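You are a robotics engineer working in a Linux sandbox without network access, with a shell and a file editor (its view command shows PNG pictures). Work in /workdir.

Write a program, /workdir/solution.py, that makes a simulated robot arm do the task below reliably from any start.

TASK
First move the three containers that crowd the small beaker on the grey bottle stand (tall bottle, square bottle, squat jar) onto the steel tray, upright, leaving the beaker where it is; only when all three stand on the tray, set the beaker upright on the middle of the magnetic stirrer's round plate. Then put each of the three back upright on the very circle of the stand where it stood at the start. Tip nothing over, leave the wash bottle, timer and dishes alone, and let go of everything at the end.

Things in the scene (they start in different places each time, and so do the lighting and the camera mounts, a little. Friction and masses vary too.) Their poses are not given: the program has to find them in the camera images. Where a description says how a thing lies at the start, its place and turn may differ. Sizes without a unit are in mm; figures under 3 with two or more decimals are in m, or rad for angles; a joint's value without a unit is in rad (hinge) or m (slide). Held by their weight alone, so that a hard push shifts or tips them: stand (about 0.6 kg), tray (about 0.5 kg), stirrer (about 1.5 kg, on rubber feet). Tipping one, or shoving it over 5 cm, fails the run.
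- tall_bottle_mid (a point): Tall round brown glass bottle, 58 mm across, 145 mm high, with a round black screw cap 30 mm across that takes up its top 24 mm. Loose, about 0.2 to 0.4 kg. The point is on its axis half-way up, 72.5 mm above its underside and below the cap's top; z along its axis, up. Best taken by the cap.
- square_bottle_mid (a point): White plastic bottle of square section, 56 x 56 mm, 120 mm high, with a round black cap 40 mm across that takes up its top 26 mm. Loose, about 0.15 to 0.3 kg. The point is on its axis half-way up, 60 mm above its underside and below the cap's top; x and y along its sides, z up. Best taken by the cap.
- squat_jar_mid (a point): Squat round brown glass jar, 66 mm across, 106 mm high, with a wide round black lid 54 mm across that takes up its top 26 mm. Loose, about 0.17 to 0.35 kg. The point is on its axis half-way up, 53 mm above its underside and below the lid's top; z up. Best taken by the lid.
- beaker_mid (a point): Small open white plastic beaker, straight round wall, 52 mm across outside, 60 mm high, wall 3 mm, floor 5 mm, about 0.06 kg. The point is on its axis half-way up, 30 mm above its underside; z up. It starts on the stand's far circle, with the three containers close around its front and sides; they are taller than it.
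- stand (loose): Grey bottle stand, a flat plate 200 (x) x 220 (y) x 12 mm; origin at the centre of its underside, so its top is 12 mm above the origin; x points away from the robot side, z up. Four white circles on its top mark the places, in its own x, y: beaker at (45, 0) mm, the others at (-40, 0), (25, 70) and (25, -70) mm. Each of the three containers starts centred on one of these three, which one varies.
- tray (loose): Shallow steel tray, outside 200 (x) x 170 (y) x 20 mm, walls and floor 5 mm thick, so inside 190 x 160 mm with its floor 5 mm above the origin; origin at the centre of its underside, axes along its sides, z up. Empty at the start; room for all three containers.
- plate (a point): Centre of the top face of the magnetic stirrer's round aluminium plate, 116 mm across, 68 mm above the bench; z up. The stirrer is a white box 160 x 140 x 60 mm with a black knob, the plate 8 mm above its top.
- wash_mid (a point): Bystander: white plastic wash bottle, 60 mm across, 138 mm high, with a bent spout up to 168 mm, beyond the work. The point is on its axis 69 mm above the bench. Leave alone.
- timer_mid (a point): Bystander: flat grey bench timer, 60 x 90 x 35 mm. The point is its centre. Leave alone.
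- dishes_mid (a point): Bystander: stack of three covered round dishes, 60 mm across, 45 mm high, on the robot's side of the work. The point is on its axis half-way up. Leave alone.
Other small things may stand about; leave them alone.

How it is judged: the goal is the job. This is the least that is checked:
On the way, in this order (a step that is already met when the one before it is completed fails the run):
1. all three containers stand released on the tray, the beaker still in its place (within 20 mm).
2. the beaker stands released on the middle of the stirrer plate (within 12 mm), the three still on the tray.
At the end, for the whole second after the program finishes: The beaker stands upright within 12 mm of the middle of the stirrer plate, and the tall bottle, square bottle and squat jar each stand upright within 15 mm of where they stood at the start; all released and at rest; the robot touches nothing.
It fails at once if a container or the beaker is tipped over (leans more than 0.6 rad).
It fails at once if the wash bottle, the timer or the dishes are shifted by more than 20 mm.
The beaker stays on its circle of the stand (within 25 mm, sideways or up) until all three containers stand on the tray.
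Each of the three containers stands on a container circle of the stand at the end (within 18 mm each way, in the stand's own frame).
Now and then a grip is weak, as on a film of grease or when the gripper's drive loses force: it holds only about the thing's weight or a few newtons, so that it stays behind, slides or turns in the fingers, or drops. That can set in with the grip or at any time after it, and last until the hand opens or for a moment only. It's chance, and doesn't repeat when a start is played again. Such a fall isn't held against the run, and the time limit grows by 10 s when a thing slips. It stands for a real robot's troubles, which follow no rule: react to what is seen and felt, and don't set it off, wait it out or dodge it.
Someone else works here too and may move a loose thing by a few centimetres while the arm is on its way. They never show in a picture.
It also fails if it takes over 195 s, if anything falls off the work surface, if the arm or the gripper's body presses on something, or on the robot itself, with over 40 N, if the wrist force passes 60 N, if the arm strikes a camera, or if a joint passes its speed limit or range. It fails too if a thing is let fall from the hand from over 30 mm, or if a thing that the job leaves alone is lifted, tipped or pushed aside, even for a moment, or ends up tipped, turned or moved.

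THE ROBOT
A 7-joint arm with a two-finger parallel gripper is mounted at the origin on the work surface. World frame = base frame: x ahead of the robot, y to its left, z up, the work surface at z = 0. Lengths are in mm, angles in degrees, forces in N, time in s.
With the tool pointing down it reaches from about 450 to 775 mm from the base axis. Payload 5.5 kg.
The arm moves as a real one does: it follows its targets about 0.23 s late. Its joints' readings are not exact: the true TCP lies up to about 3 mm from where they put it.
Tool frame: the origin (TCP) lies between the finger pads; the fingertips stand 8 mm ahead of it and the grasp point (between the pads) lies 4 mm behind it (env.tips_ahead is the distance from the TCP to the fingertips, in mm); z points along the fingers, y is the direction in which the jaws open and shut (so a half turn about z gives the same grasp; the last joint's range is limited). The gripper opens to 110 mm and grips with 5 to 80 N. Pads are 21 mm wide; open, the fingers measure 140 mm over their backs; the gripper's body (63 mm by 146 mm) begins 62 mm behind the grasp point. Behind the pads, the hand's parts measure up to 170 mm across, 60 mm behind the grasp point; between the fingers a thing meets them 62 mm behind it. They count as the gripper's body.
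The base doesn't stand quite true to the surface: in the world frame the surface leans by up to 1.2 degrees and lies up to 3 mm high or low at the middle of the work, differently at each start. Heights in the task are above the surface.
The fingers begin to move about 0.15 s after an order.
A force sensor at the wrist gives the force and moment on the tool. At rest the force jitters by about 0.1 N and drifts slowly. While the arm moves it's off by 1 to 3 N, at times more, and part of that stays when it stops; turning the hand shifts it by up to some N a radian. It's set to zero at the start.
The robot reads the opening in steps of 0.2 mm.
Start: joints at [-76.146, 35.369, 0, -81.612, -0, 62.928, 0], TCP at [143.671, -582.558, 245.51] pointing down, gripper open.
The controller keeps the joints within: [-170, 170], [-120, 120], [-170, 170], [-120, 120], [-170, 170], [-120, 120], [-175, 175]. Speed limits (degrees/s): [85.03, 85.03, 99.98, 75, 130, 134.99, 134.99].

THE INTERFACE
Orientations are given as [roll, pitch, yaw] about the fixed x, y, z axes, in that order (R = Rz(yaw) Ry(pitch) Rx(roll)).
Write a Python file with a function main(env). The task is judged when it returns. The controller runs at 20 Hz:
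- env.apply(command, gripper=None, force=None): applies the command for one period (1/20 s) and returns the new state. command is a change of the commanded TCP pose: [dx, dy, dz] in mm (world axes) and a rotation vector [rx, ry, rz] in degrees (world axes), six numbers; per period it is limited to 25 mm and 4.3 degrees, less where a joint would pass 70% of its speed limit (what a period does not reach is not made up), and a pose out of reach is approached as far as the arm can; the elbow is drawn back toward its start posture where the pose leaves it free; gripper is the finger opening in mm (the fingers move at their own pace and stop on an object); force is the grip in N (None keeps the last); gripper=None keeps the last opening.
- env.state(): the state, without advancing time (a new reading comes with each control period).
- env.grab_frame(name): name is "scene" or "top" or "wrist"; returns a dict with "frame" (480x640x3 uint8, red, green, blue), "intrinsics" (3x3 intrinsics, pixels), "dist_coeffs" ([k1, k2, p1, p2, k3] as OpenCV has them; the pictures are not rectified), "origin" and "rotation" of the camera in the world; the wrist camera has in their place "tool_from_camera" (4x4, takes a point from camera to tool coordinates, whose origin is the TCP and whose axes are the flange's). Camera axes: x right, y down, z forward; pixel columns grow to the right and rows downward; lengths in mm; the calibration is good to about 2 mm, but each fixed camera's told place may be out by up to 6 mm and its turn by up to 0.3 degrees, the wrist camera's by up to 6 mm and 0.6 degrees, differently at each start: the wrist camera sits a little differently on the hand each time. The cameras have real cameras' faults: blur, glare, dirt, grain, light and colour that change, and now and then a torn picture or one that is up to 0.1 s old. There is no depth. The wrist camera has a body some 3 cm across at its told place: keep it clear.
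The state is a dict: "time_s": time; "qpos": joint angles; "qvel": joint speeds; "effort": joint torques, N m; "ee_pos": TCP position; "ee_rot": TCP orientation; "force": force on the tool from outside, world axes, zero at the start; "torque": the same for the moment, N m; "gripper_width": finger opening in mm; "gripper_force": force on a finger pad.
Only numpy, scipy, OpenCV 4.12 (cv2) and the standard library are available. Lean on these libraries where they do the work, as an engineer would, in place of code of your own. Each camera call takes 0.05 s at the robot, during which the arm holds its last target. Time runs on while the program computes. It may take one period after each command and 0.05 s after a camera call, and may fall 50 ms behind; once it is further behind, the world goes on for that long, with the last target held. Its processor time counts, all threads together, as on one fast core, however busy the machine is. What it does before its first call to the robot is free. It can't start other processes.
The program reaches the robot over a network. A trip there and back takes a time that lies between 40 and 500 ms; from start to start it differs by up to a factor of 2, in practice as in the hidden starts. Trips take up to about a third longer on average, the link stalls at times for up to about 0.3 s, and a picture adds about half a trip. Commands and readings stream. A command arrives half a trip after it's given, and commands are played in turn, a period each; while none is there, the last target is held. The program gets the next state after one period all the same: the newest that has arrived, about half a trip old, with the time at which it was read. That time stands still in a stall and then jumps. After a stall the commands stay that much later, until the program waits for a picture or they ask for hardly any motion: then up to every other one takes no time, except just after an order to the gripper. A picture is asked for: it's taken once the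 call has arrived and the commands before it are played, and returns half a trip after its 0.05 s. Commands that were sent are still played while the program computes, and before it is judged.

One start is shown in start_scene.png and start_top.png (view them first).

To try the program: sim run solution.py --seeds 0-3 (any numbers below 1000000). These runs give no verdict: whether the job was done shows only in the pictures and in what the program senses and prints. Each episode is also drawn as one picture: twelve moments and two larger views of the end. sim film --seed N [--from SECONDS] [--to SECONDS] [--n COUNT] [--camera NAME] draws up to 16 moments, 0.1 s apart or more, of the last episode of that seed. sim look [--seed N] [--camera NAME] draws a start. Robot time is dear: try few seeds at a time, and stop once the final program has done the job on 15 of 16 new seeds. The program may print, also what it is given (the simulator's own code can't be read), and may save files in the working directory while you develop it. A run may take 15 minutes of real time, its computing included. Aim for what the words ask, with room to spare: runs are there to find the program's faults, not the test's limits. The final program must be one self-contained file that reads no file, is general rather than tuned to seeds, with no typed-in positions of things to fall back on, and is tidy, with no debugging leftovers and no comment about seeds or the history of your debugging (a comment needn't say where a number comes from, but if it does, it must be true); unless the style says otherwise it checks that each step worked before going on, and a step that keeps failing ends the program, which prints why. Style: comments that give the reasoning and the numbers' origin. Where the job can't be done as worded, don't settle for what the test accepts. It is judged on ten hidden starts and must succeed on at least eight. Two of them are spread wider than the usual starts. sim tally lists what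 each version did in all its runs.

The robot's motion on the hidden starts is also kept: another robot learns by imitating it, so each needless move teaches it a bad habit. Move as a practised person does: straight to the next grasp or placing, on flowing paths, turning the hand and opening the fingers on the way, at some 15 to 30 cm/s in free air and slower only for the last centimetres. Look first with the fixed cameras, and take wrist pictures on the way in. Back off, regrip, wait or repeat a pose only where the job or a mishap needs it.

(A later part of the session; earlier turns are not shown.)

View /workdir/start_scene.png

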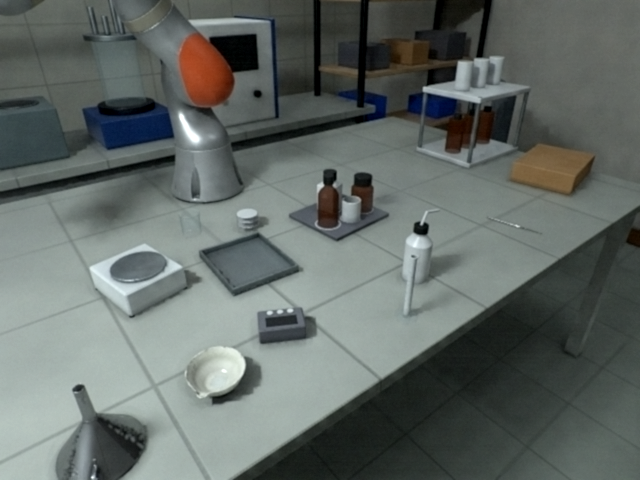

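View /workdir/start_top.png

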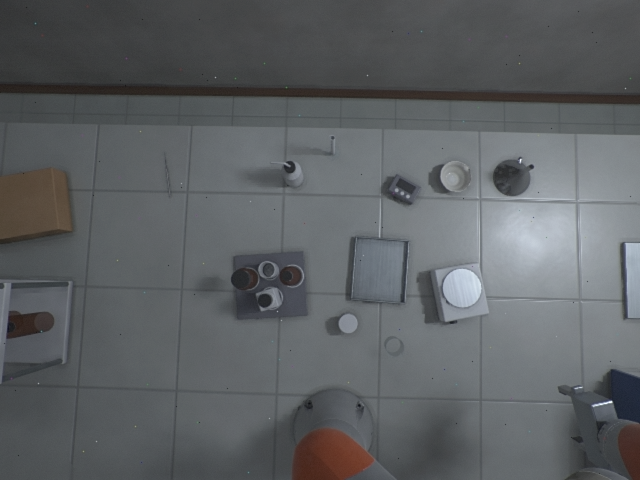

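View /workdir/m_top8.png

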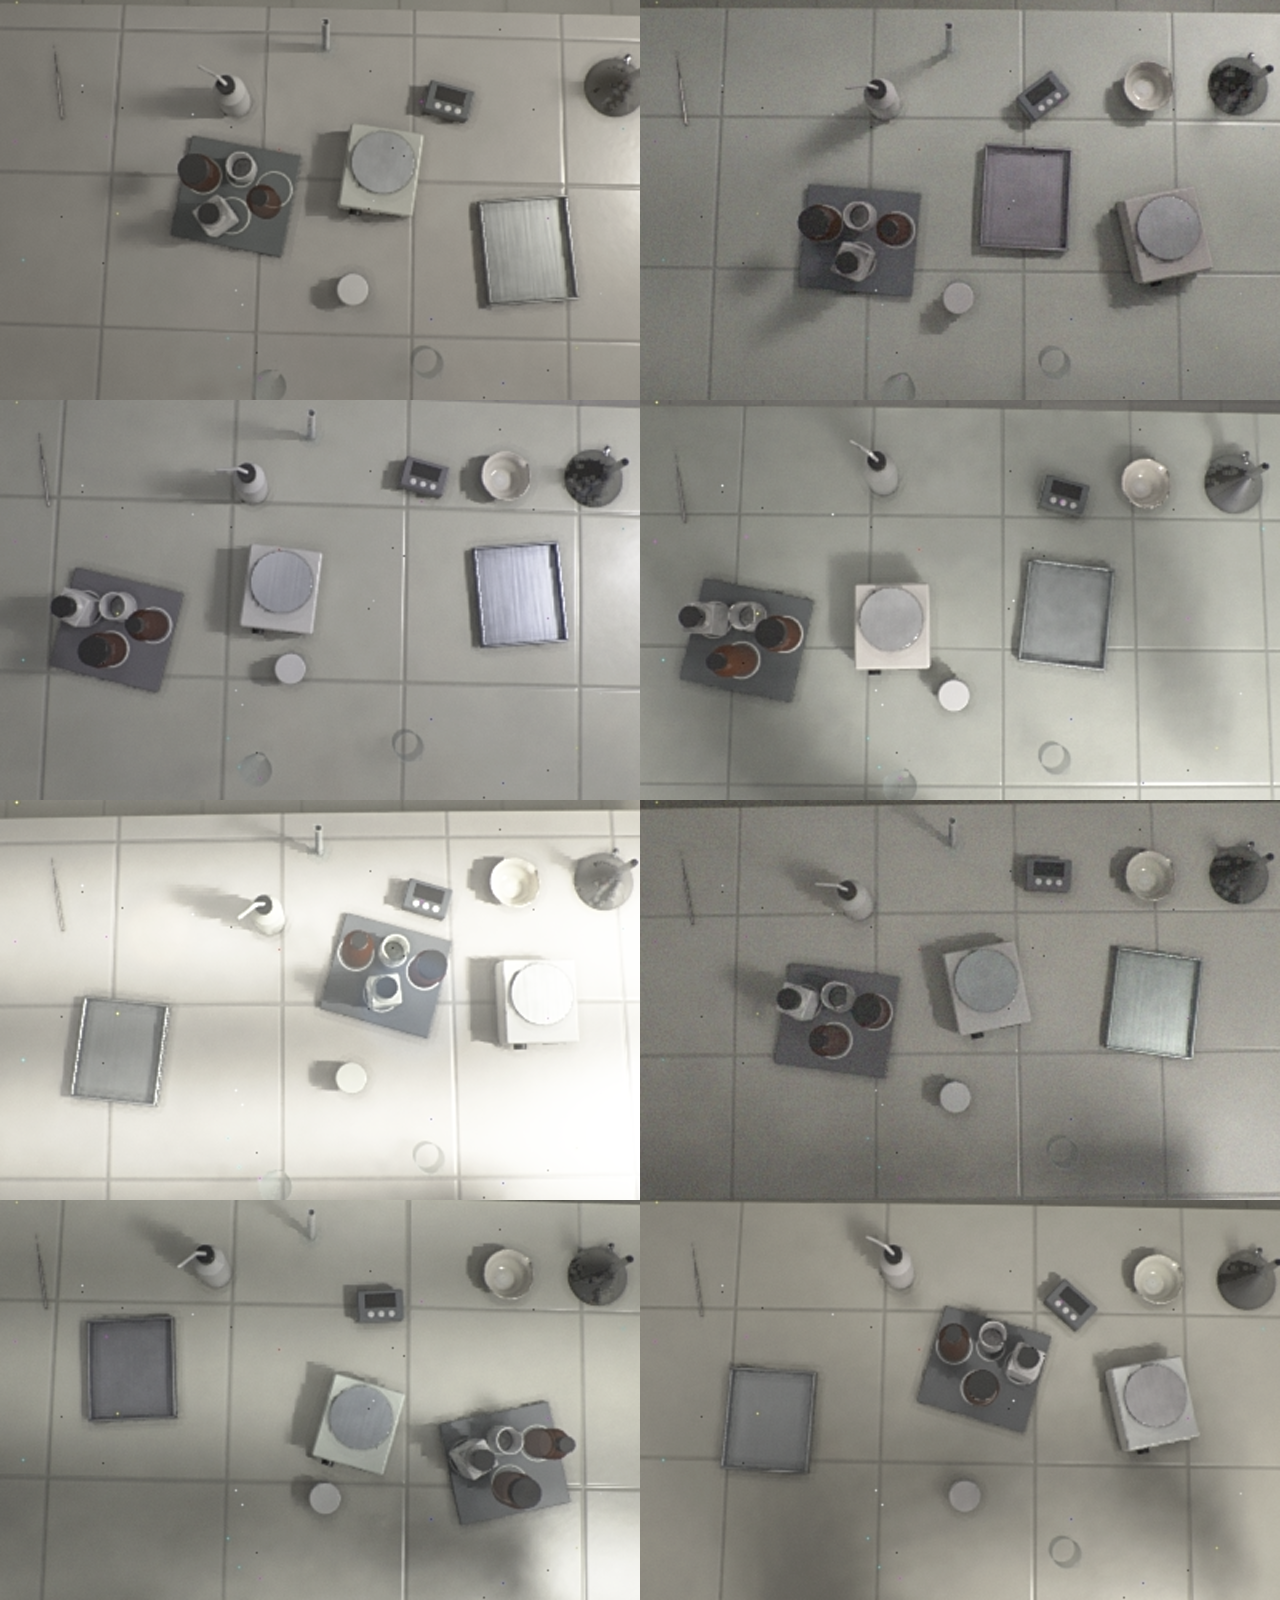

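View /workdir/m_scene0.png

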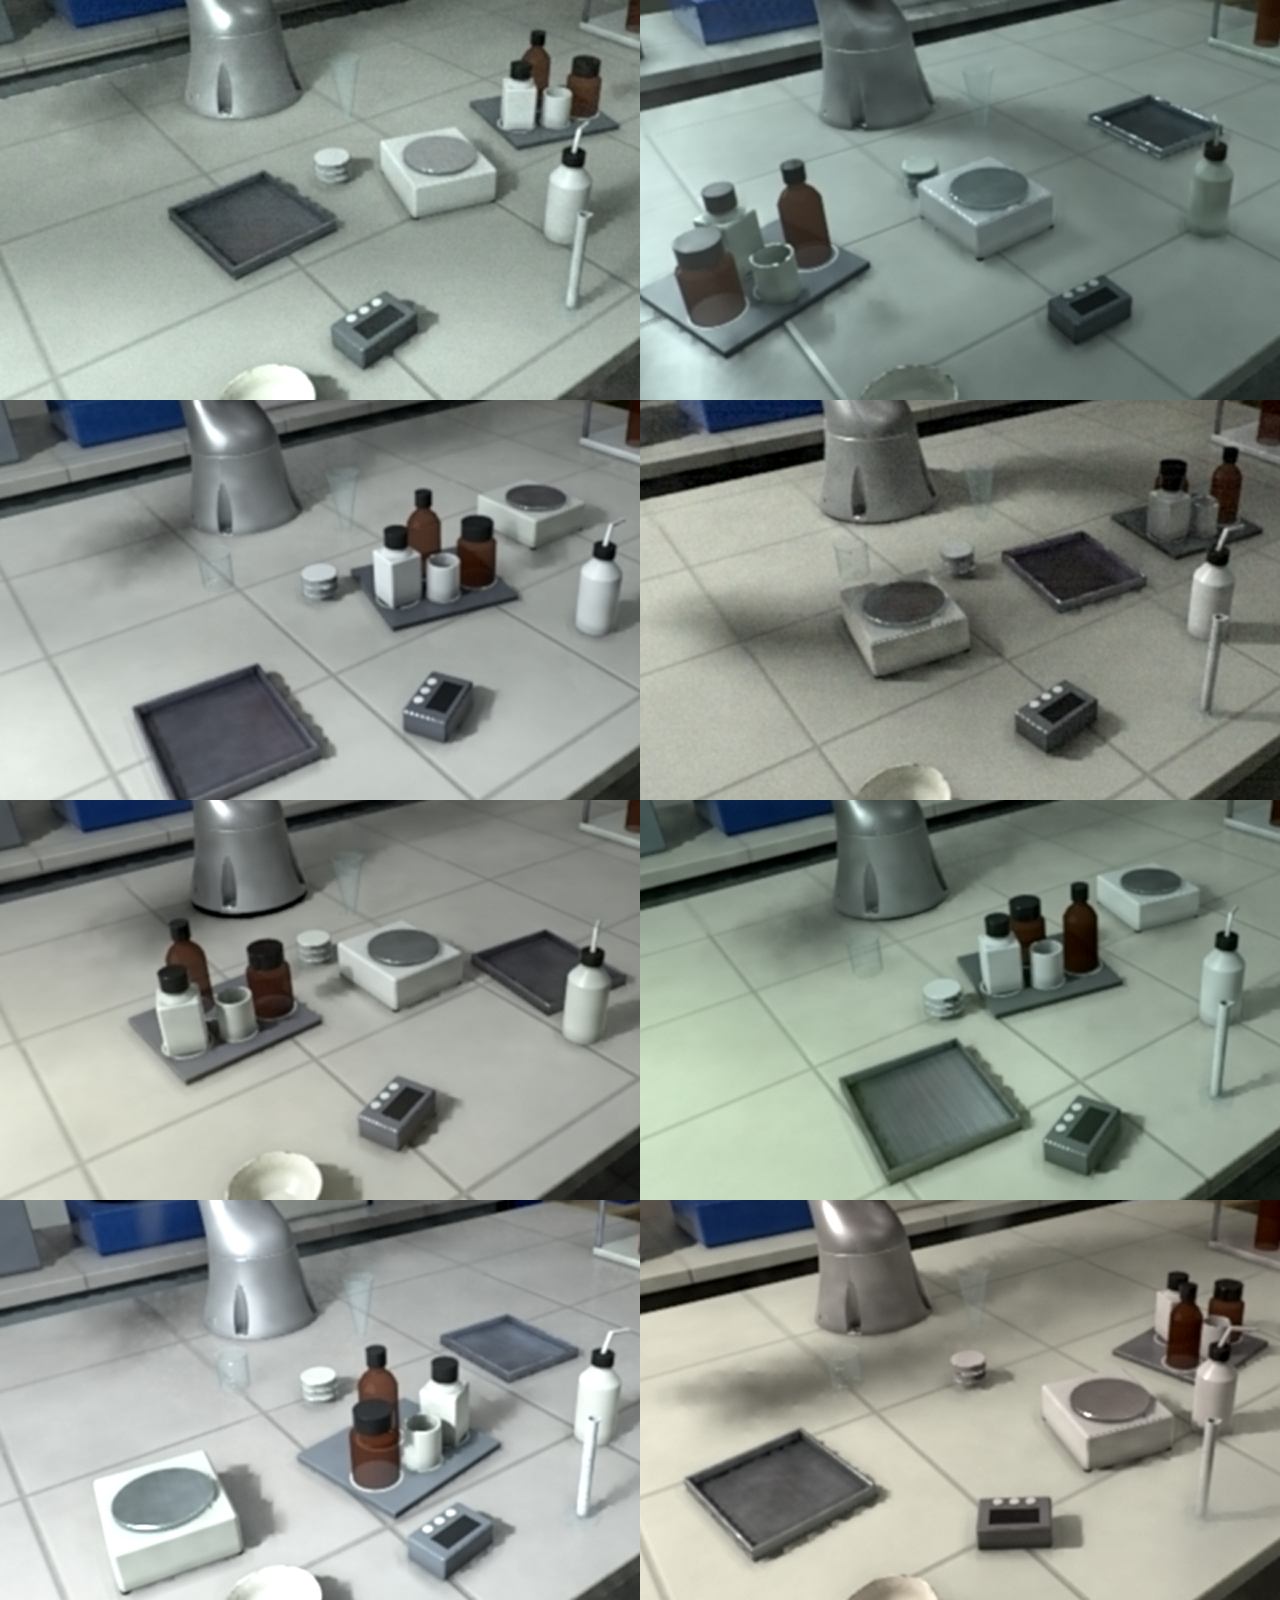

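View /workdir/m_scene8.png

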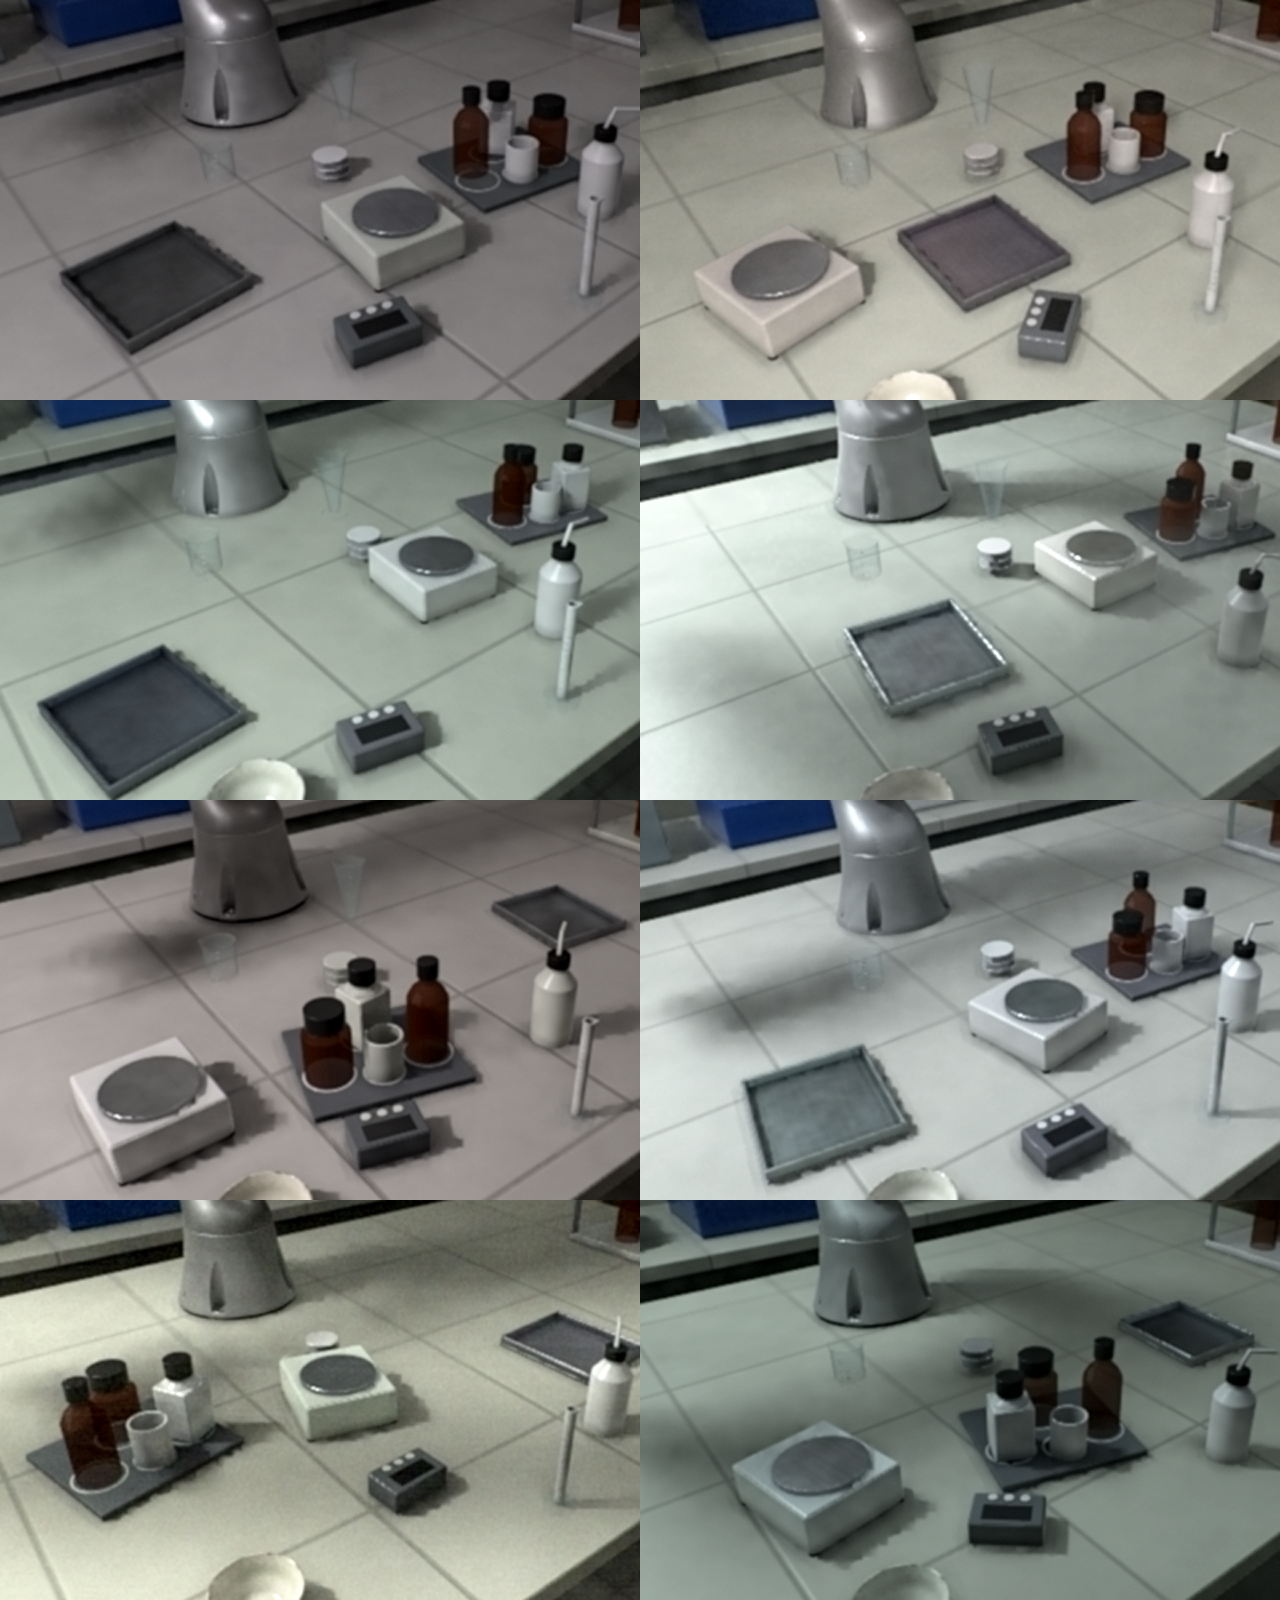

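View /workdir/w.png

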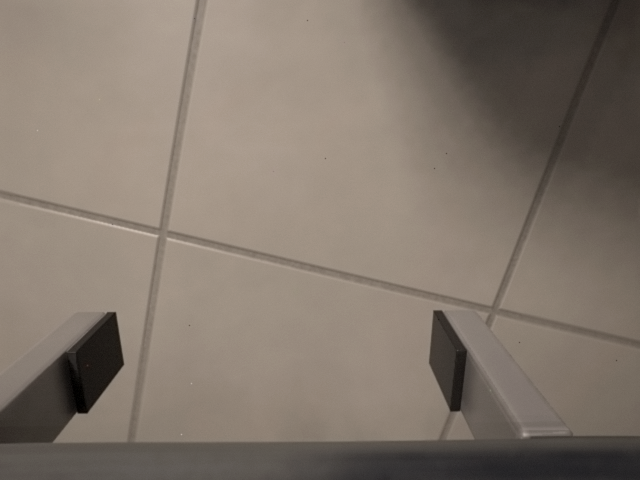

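```bash
cd /workdir; cat > common.py <<'E'
import pickle,glob,cv2,numpy as np
def load():
    fs=sorted(glob.glob('/workdir/d/p*.pkl'),key=lambda f:int(f.split('/p')[1].split('_')[0]))
    return [pickle.load(open(f,'rb')) for f in fs]
E
cat > t1.py <<'E'
from common import *
D=load()
for i,d in enumerate(D): print(i,d['top'][0]['origin'].round(0),[round(float(np.abs(d[n][0]['frame'].astype(float)-d[n][2]['frame']).mean()),1) for n in('top','scene','wrist')])
ims=[cv2.resize(d['wrist'][0]['frame'][280:460,:,::-1],None,fx=1,fy=1) for d in D]
cv2.imwrite('a.png',np.vstack([np.hstack(ims[i:i+2]) for i in range(0,16,2)]))
im=D[0]['wrist'][0]['frame'][:,:,::-1]
cv2.imwrite('b.png',cv2.resize(np.hstack([im[290:440,30:160],im[290:440,400:530]]),None,fx=5,fy=5,interpolation=cv2.INTER_CUBIC))
E
python3 t1.py
```

View /workdir/a.png

View /workdir/b.png

```text
0 [ 464.   -0. 1214.] [0.9, 18.2, 28.4]
1 [ 467.   25. 1235.] [0.9, 5.0, 1.3]
2 [ 462.   15. 1241.] [5.8, 5.0, 1.2]
3 [ 457.   15. 1223.] [0.8, 3.5, 1.9]
4 [ 446.   17. 1234.] [1.2, 4.4, 5.9]
5 [ 454.   23. 1237.] [2.3, 4.0, 1.1]
6 [ 487.   34. 1229.] [6.1, 5.1, 28.0]
7 [ 473.   32. 1238.] [4.1, 0.8, 7.5]
8 [ 432.   -5. 1217.] [1.3, 1.9, 62.5]
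9 [ 501.    5. 1230.] [2.7, 1.3, 1.9]
10 [ 500.    5. 1246.] [1.1, 8.0, 1.1]
11 [ 450.   42. 1225.] [1.3, 3.9, 8.5]
12 [ 444.   24. 1240.] [28.6, 0.7, 1.7]
13 [ 495.   14. 1241.] [3.0, 0.8, 7.5]
14 [ 466.   32. 1229.] [14.0, 17.2, 19.4]
15 [ 449.    9. 1235.] [1.1, 3.7, 17.8]
```

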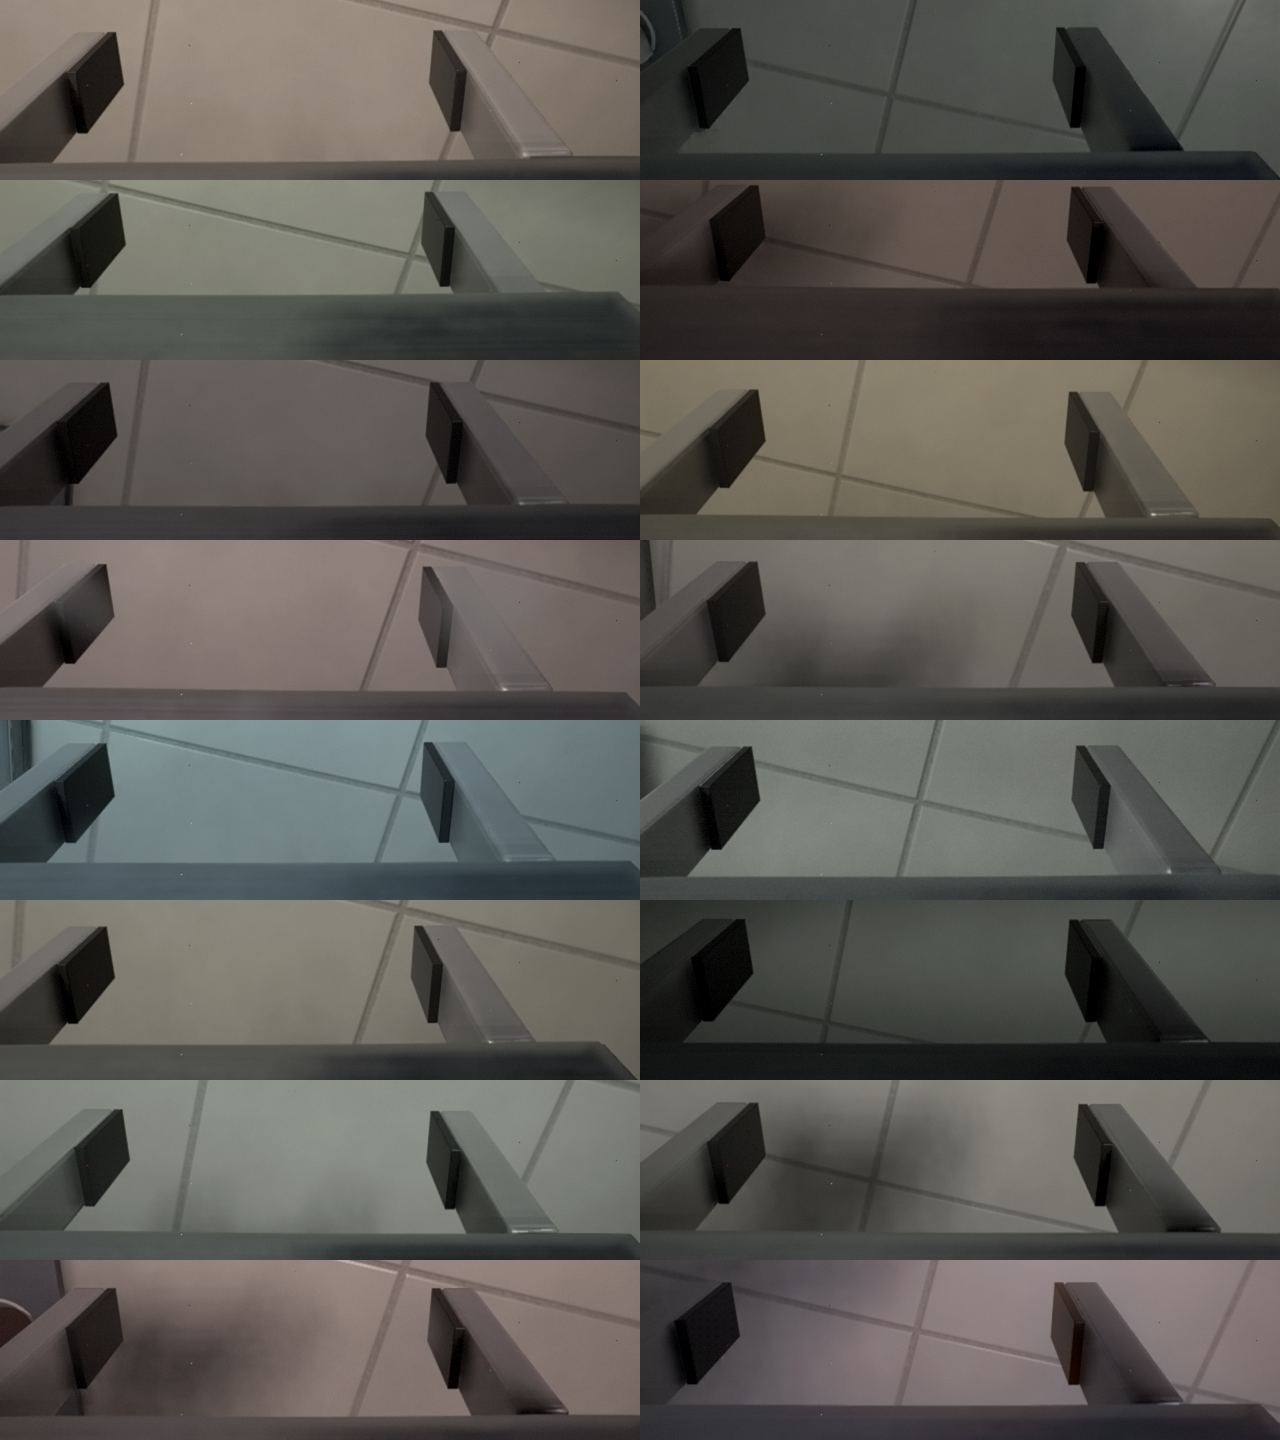

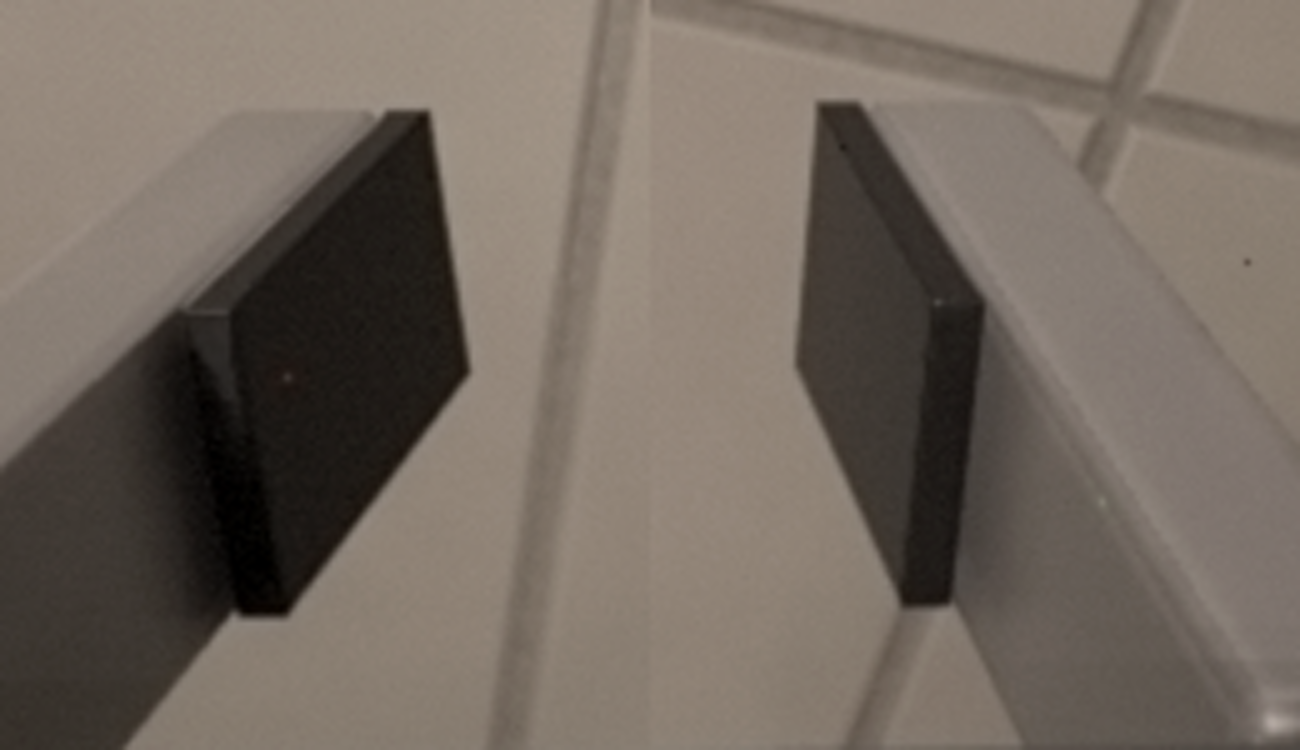

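```bash
cd /workdir; cat > vis.py <<'E'
import itertools
import cv2
import numpy as np
from scipy.optimize import least_squares
from scipy.spatial.transform import Rotation

def rot_z(a):
    c, s = np.cos(a), np.sin(a)
    return np.array([[c, -s, 0], [s, c, 0], [0, 0, 1.0]])

def from_rpy(rpy):
    return Rotation.from_euler("xyz", rpy, degrees=True).as_matrix()

def sample(image, uv):
    uv = np.asarray(uv, np.float32)
    flat = uv.reshape(-1, uv.shape[-2], 2)
    out = cv2.remap(image, flat, None, cv2.INTER_LINEAR, borderMode=cv2.BORDER_CONSTANT)
    return out.reshape(uv.shape[:-1] + image.shape[2:])

def edge_field(log_image, blur):
    gx = cv2.Sobel(log_image, cv2.CV_32F, 1, 0, scale=1 / 8)
    gy = cv2.Sobel(log_image, cv2.CV_32F, 0, 1, scale=1 / 8)
    mean = np.full((1, 3), 1 / 3, np.float32)
    xx, yy, xy = (cv2.transform(a * b, mean) for a, b in ((gx, gx), (gy, gy), (gx, gy)))
    energy = xx + yy
    floor = max(0.012 ** 2, 6 * float(np.median(energy[::8, ::8])))
    field = cv2.merge([(xx - yy) / (energy + floor), 2 * xy / (energy + floor)])
    return cv2.GaussianBlur(field, (0, 0), blur)

class View:
    def __init__(self, shot, rotation, origin):
        self.K, self.R, self.origin = shot["intrinsics"], rotation, np.asarray(origin, float)
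        self.rgb = cv2.undistort(shot["frame"], self.K, shot["dist_coeffs"])
        smooth = cv2.GaussianBlur(self.rgb.astype(np.float32), (0, 0), 0.9)
        self.log = cv2.log(smooth + np.float32(0.15 * np.median(smooth[::8, ::8]) + 2))
        self.field = edge_field(self.log, 0.8)
    def project(self, points):
        c = (points - self.origin) @ self.R
        return c[..., :2] / np.maximum(c[..., 2:], 1) * self.K[[0, 1], [0, 1]] + self.K[:2, 2]
    def normals(self, points, outward_tangents):
        t = self.project(points + 0.5 * outward_tangents) - self.project(points)
        t /= np.linalg.norm(t, axis=-1, keepdims=True) + 1e-9
        return np.stack([-t[..., 1], t[..., 0]], -1)

def ring(radius, z, n=48, centre=(0, 0)):
    a = np.arange(n) * 2 * np.pi / n
    c, s = np.cos(a), np.sin(a)
    return np.c_[centre[0] + radius * c, centre[1] + radius * s, np.full(n, z), -s, c, np.zeros(n)]

def line(a, b, n):
    a, b = np.asarray(a, float), np.asarray(b, float)
    u = (np.arange(n)[:, None] + 1) / (n + 1)
    return np.c_[a + u * (b - a), np.tile((b - a) / np.linalg.norm(b - a), (n, 1))]

def rectangle(sx, sy, z, n=16, centre=(0, 0)):
    c = [(centre[0] + i * sx / 2, centre[1] + j * sy / 2, z) for i, j in ((1, -1), (1, 1), (-1, 1), (-1, -1))]
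    return np.vstack([line(c[k], c[(k + 1) % 4], n) for k in range(4)])

def posed(edges, pose):
    R = rot_z(pose[3])
    return edges[:, :3] @ R.T + pose[:3], edges[:, 3:6] @ R.T

def edge_scores(view, edges, pose, shifts):
    p, t = posed(edges, pose)
    n = view.normals(p, t)
    f = sample(view.field, view.project(p + shifts[:, None, :]))
    return f[..., 0] * (n[:, 0] ** 2 - n[:, 1] ** 2) + f[..., 1] * 2 * n[:, 0] * n[:, 1]

def grid(reach, step):
    g = np.arange(-reach, reach + 1e-6, step)
    x, y = np.meshgrid(g, g)
    return np.c_[x.ravel(), y.ravel(), np.zeros(x.size)]

def search(view, edges, pose, reach, step, turns=(0,)):
    shifts = grid(reach, step)
    best = (-1, pose)
    for turn in turns:
        turned = pose + [0, 0, 0, turn]
        s = edge_scores(view, edges, turned, shifts).mean(1)
        k = s.argmax()
        if s[k] > best[0]:
            best = (s[k], turned + np.r_[shifts[k], 0])
    return best

def candidates(view, edges, yaws, count):
    step = 3.0
    z = edges[:, 2].mean()
    x, y = np.meshgrid(np.arange(200, 950, step), np.arange(-750, 750, step), indexing="ij")
    plan = sample(view.log, view.project(np.stack([x, y, np.full_like(x, z)], -1)))
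    field = edge_field(plan, 0.8)
    half = int(np.linalg.norm(edges[:, :2], axis=1).max() / step) + 2
    maps = []
    for yaw in yaws:
        p, t = posed(edges, np.array([0, 0, 0, yaw]))
        template = np.zeros((2 * half + 1, 2 * half + 1, 2), np.float32)
        i, j = (np.round(p[:, :2] / step).astype(int) + half).T
        template[i, j] = np.c_[t[:, 0] ** 2 - t[:, 1] ** 2, -2 * t[:, 0] * t[:, 1]] / len(p)
        maps.append(cv2.matchTemplate(field, template, cv2.TM_CCORR))
    maps = np.array(maps)
    score, which = maps.max(0), maps.argmax(0)
    found = []
    for _ in range(count):
        i, j = np.unravel_index(score.argmax(), score.shape)
        found.append((score[i, j], np.array([x[i + half, j + half], y[i + half, j + half], 0, yaws[which[i, j]]])))
        cv2.circle(score, (int(j), int(i)), 12, -1.0, -1)
    return found
E
cat > t2.py <<'E'
from common import *
from vis import *
import time
D=load()
M={'stand':rectangle(200,220,12,30),'tray':np.vstack([rectangle(200,170,20,24),rectangle(190,160,20,24)]),'stir':np.vstack([ring(58,68,80),rectangle(160,140,60,16,(-10,0))])}
ims=[]
for i,d in enumerate(D):
    t0=time.time()
    V={n:View(d[n][0],from_rpy(d[n][0]['rotation']),d[n][0]['origin']) for n in('top','scene')}
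    im=V['top'].rgb[:,:,::-1].copy()
    for k,e in M.items():
        c=candidates(V['top'],e,np.radians(np.arange(-45,46,3)),4)
        r=[(s,)+search(V['scene'],e,p,36,3)+(p,) for s,p in c]
        print(i,k,r[0][3][:2],np.degrees(r[0][3][3]).round(),(r[0][2]-r[0][3])[:2],' '.join('%.2f/%.2f'%x[:2] for x in r))
        for u in V['top'].project(posed(e,r[0][3])[0]): im[int(round(u[1])),int(round(u[0]))]=(0,0,255)
    print(time.time()-t0)
    ims.append(im[150:350,130:530])
cv2.imwrite('a.png',np.vstack([np.hstack(ims[i:i+4]) for i in range(0,16,4)]))
# pad corners
f=D[0]['wrist'][0];T=f['tool_from_camera']
px=np.array([[430/5+30,112/5+290],[469/5+30,372/5+290],[287/5+30,615/5+290],[232/5+30,315/5+290],[(818-650)/5+400,103/5+290],[(797-650)/5+400,367/5+290],[(902-650)/5+400,605/5+290],[(932-650)/5+400,305/5+290]])-0.4
n=cv2.undistortPoints(px[:,None],f['intrinsics'],f['dist_coeffs'])[:,0]
r=np.c_[n,np.ones(8)]@T[:3,:3].T
for k in range(8):
    y=55.2 if k<4 else -55.2
    print((T[:3,3]+r[k]*(y-T[1,3])/r[k,1]).round(1))
E
OMP_NUM_THREADS=1 python3 t2.py
```

View /workdir/a.png

```text
0 stand [ 446. -204.] 6.0 [-24.  15.] 0.57/0.54 0.53/0.38 0.52/0.38 0.50/0.31
0 tray [ 437. -186.] 3.0 [ -3. -18.] 0.79/0.70 0.47/0.72 0.47/0.26 0.46/0.70
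0 stir [545.  72.] -18.0 [-21.  12.] 0.69/0.55 0.51/0.08 0.41/0.35 0.39/0.21
0.8333139419555664
1 stand [ 440. -387.] 15.0 [  6. -12.] 0.70/0.60 0.49/0.56 0.45/0.56 0.41/0.27
1 tray [446. 357.] -3.0 [-3.  9.] 0.69/0.65 0.55/0.65 0.53/0.29 0.46/0.15
1 stir [518. -69.] 0.0 [ 12. -15.] 0.70/0.64 0.43/0.08 0.41/0.20 0.36/0.21
0.813056468963623
2 stand [494. 105.] -15.0 [-6.  0.] 0.80/0.55 0.70/0.54 0.57/0.54 0.49/0.26
2 tray [ 620. -309.] -6.0 [ -6. -21.] 0.84/0.79 0.58/0.41 0.53/0.40 0.50/0.79
2 stir [446. 393.] 0.0 [-15.  21.] 0.70/0.77 0.52/0.17 0.39/0.35 0.37/0.15
0.7945234775543213
3 stand [479. 414.] -6.0 [-12.  -9.] 0.70/0.36 0.51/0.52 0.50/0.50 0.42/0.29
3 tray [482. 120.] -9.0 [ 0. -3.] 0.68/0.73 0.56/0.29 0.50/0.31 0.44/0.21
3 stir [ 488. -192.] -9.0 [  9. -15.] 0.57/0.57 0.51/0.14 0.40/0.07 0.40/0.10
0.7986154556274414
4 stand [ 422. -258.] 3.0 [21.  0.] 0.76/0.64 0.68/0.41 0.57/0.38 0.52/0.38
4 tray [623. 252.] -6.0 [  9. -24.] 0.81/0.51 0.65/0.36 0.62/0.35 0.58/0.53
4 stir [491.  27.] 0.0 [15. -6.] 0.72/0.74 0.52/0.06 0.41/0.24 0.37/0.17
0.8419008255004883
5 stand [470.  42.] -15.0 [ 6. -6.] 0.86/0.52 0.60/0.53 0.55/0.53 0.48/0.38
5 tray [ 650. -249.] -6.0 [  6. -24.] 0.84/0.75 0.63/0.34 0.54/0.76 0.53/0.42
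5 stir [422. 345.] -12.0 [-12.  12.] 0.69/0.75 0.54/0.10 0.40/0.27 0.39/0.23
0.7951881885528564
6 stand [608. -81.] 9.0 [15. -6.] 0.69/0.51 0.66/0.60 0.59/0.36 0.49/0.45
6 tray [443. 303.] -3.0 [ 33. -36.] 0.78/0.75 0.60/0.75 0.57/0.29 0.53/0.75
6 stir [ 587. -405.] -9.0 [15.  3.] 0.76/0.70 0.49/0.15 0.42/0.13 0.38/0.08
0.828955888748169
7 stand [551. 369.] 9.0 [ 0. -9.] 0.78/0.34 0.54/0.52 0.51/0.55 0.42/0.17
7 tray [ 494. -345.] 6.0 [ -9. -18.] 0.78/0.78 0.57/0.27 0.54/0.78 0.45/0.27
7 stir [662.  60.] -15.0 [-6. -3.] 0.69/0.62 0.50/0.13 0.40/0.17 0.38/0.40
0.8393120765686035
8 stand [560. 192.] -9.0 [-6. -3.] 0.78/0.45 0.53/0.24 0.52/0.56 0.51/0.56
8 tray [ 464. -354.] 6.0 [ 18. -18.] 0.82/0.81 0.53/0.22 0.52/0.50 0.50/0.77
8 stir [623. -93.] -9.0 [3. 6.] 0.65/0.64 0.53/0.13 0.39/0.30 0.37/0.19
0.8741061687469482
9 stand [482. 195.] -3.0 [ 0. -3.] 0.75/0.50 0.58/0.56 0.56/0.55 0.45/0.36
9 tray [ 572. -129.] -3.0 [ 24. -12.] 0.84/0.74 0.51/0.23 0.49/0.44 0.46/0.68
9 stir [ 512. -393.] 9.0 [6. 6.] 0.58/0.56 0.52/0.11 0.41/0.36 0.40/0.25
0.8149001598358154
10 stand [ 560. -405.] 6.0 [ 0. -6.] 0.74/0.62 0.64/0.40 0.55/0.58 0.52/0.45
10 tray [ 557. -378.] 6.0 [ 15. -18.] 0.85/0.83 0.60/0.79 0.59/0.29 0.52/0.34
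10 stir [566.  69.] -6.0 [ 0. 12.] 0.74/0.76 0.52/0.09 0.40/0.38 0.38/0.20
0.7938690185546875
11 stand [479. 414.] -12.0 [ 30. -27.] 0.71/0.58 0.61/0.47 0.60/0.58 0.46/0.46
11 tray [ 548. -189.] -6.0 [ -3. -21.] 0.78/0.71 0.53/0.72 0.47/0.54 0.43/0.37
11 stir [515. 132.] 0.0 [ 18. -15.] 0.75/0.68 0.50/0.11 0.41/0.16 0.41/0.20
0.8407614231109619
12 stand [ 605. -105.] -15.0 [ 6. -9.] 0.83/0.57 0.60/0.53 0.52/0.31 0.52/0.44
12 tray [461. 435.] -6.0 [ 15. -33.] 0.76/0.72 0.66/0.72 0.64/0.29 0.54/0.51
12 stir [ 563. -393.] 0.0 [ 3. -6.] 0.45/0.69 0.45/0.14 0.42/0.19 0.38/0.27
0.7883925437927246
13 stand [521. 261.] -9.0 [ -6. -15.] 0.68/0.47 0.50/0.51 0.49/0.57 0.45/0.21
13 tray [ 554. -351.] -9.0 [  0. -21.] 0.75/0.79 0.56/0.51 0.48/0.36 0.45/0.22
13 stir [587. -36.] 9.0 [ 3. -6.] 0.66/0.71 0.53/0.17 0.37/0.18 0.36/0.16
0.7751407623291016
14 stand [587. 417.] 3.0 [ 24. -33.] 0.65/0.38 0.59/0.51 0.54/0.38 0.48/0.33
14 tray [587. 369.] 3.0 [ 6. -3.] 0.80/0.59 0.54/0.28 0.47/0.28 0.46/0.39
14 stir [500. -72.] -15.0 [ 6. -3.] 0.72/0.72 0.52/0.09 0.44/0.16 0.44/0.29
0.8272867202758789
15 stand [611. -18.] -15.0 [  6. -12.] 0.78/0.65 0.52/0.31 0.48/0.59 0.46/0.59
15 tray [515. 390.] 0.0 [-9. 12.] 0.73/0.69 0.71/0.42 0.58/0.70 0.55/0.37
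15 stir [ 551. -336.] 12.0 [ 21. -12.] 0.66/0.71 0.54/0.13 0.46/0.19 0.43/0.21
0.874678373336792
[-6.1 55.2  8.1]
[14.7 55.2  7.9]
[ 15.1  55.2 -18.3]
[ -5.8  55.2 -18. ]
[ -9.  -55.2   3.8]
[ 11.1 -55.2   3.2]
[ 10.7 -55.2 -22.6]
[ -9.1 -55.2 -22. ]
```

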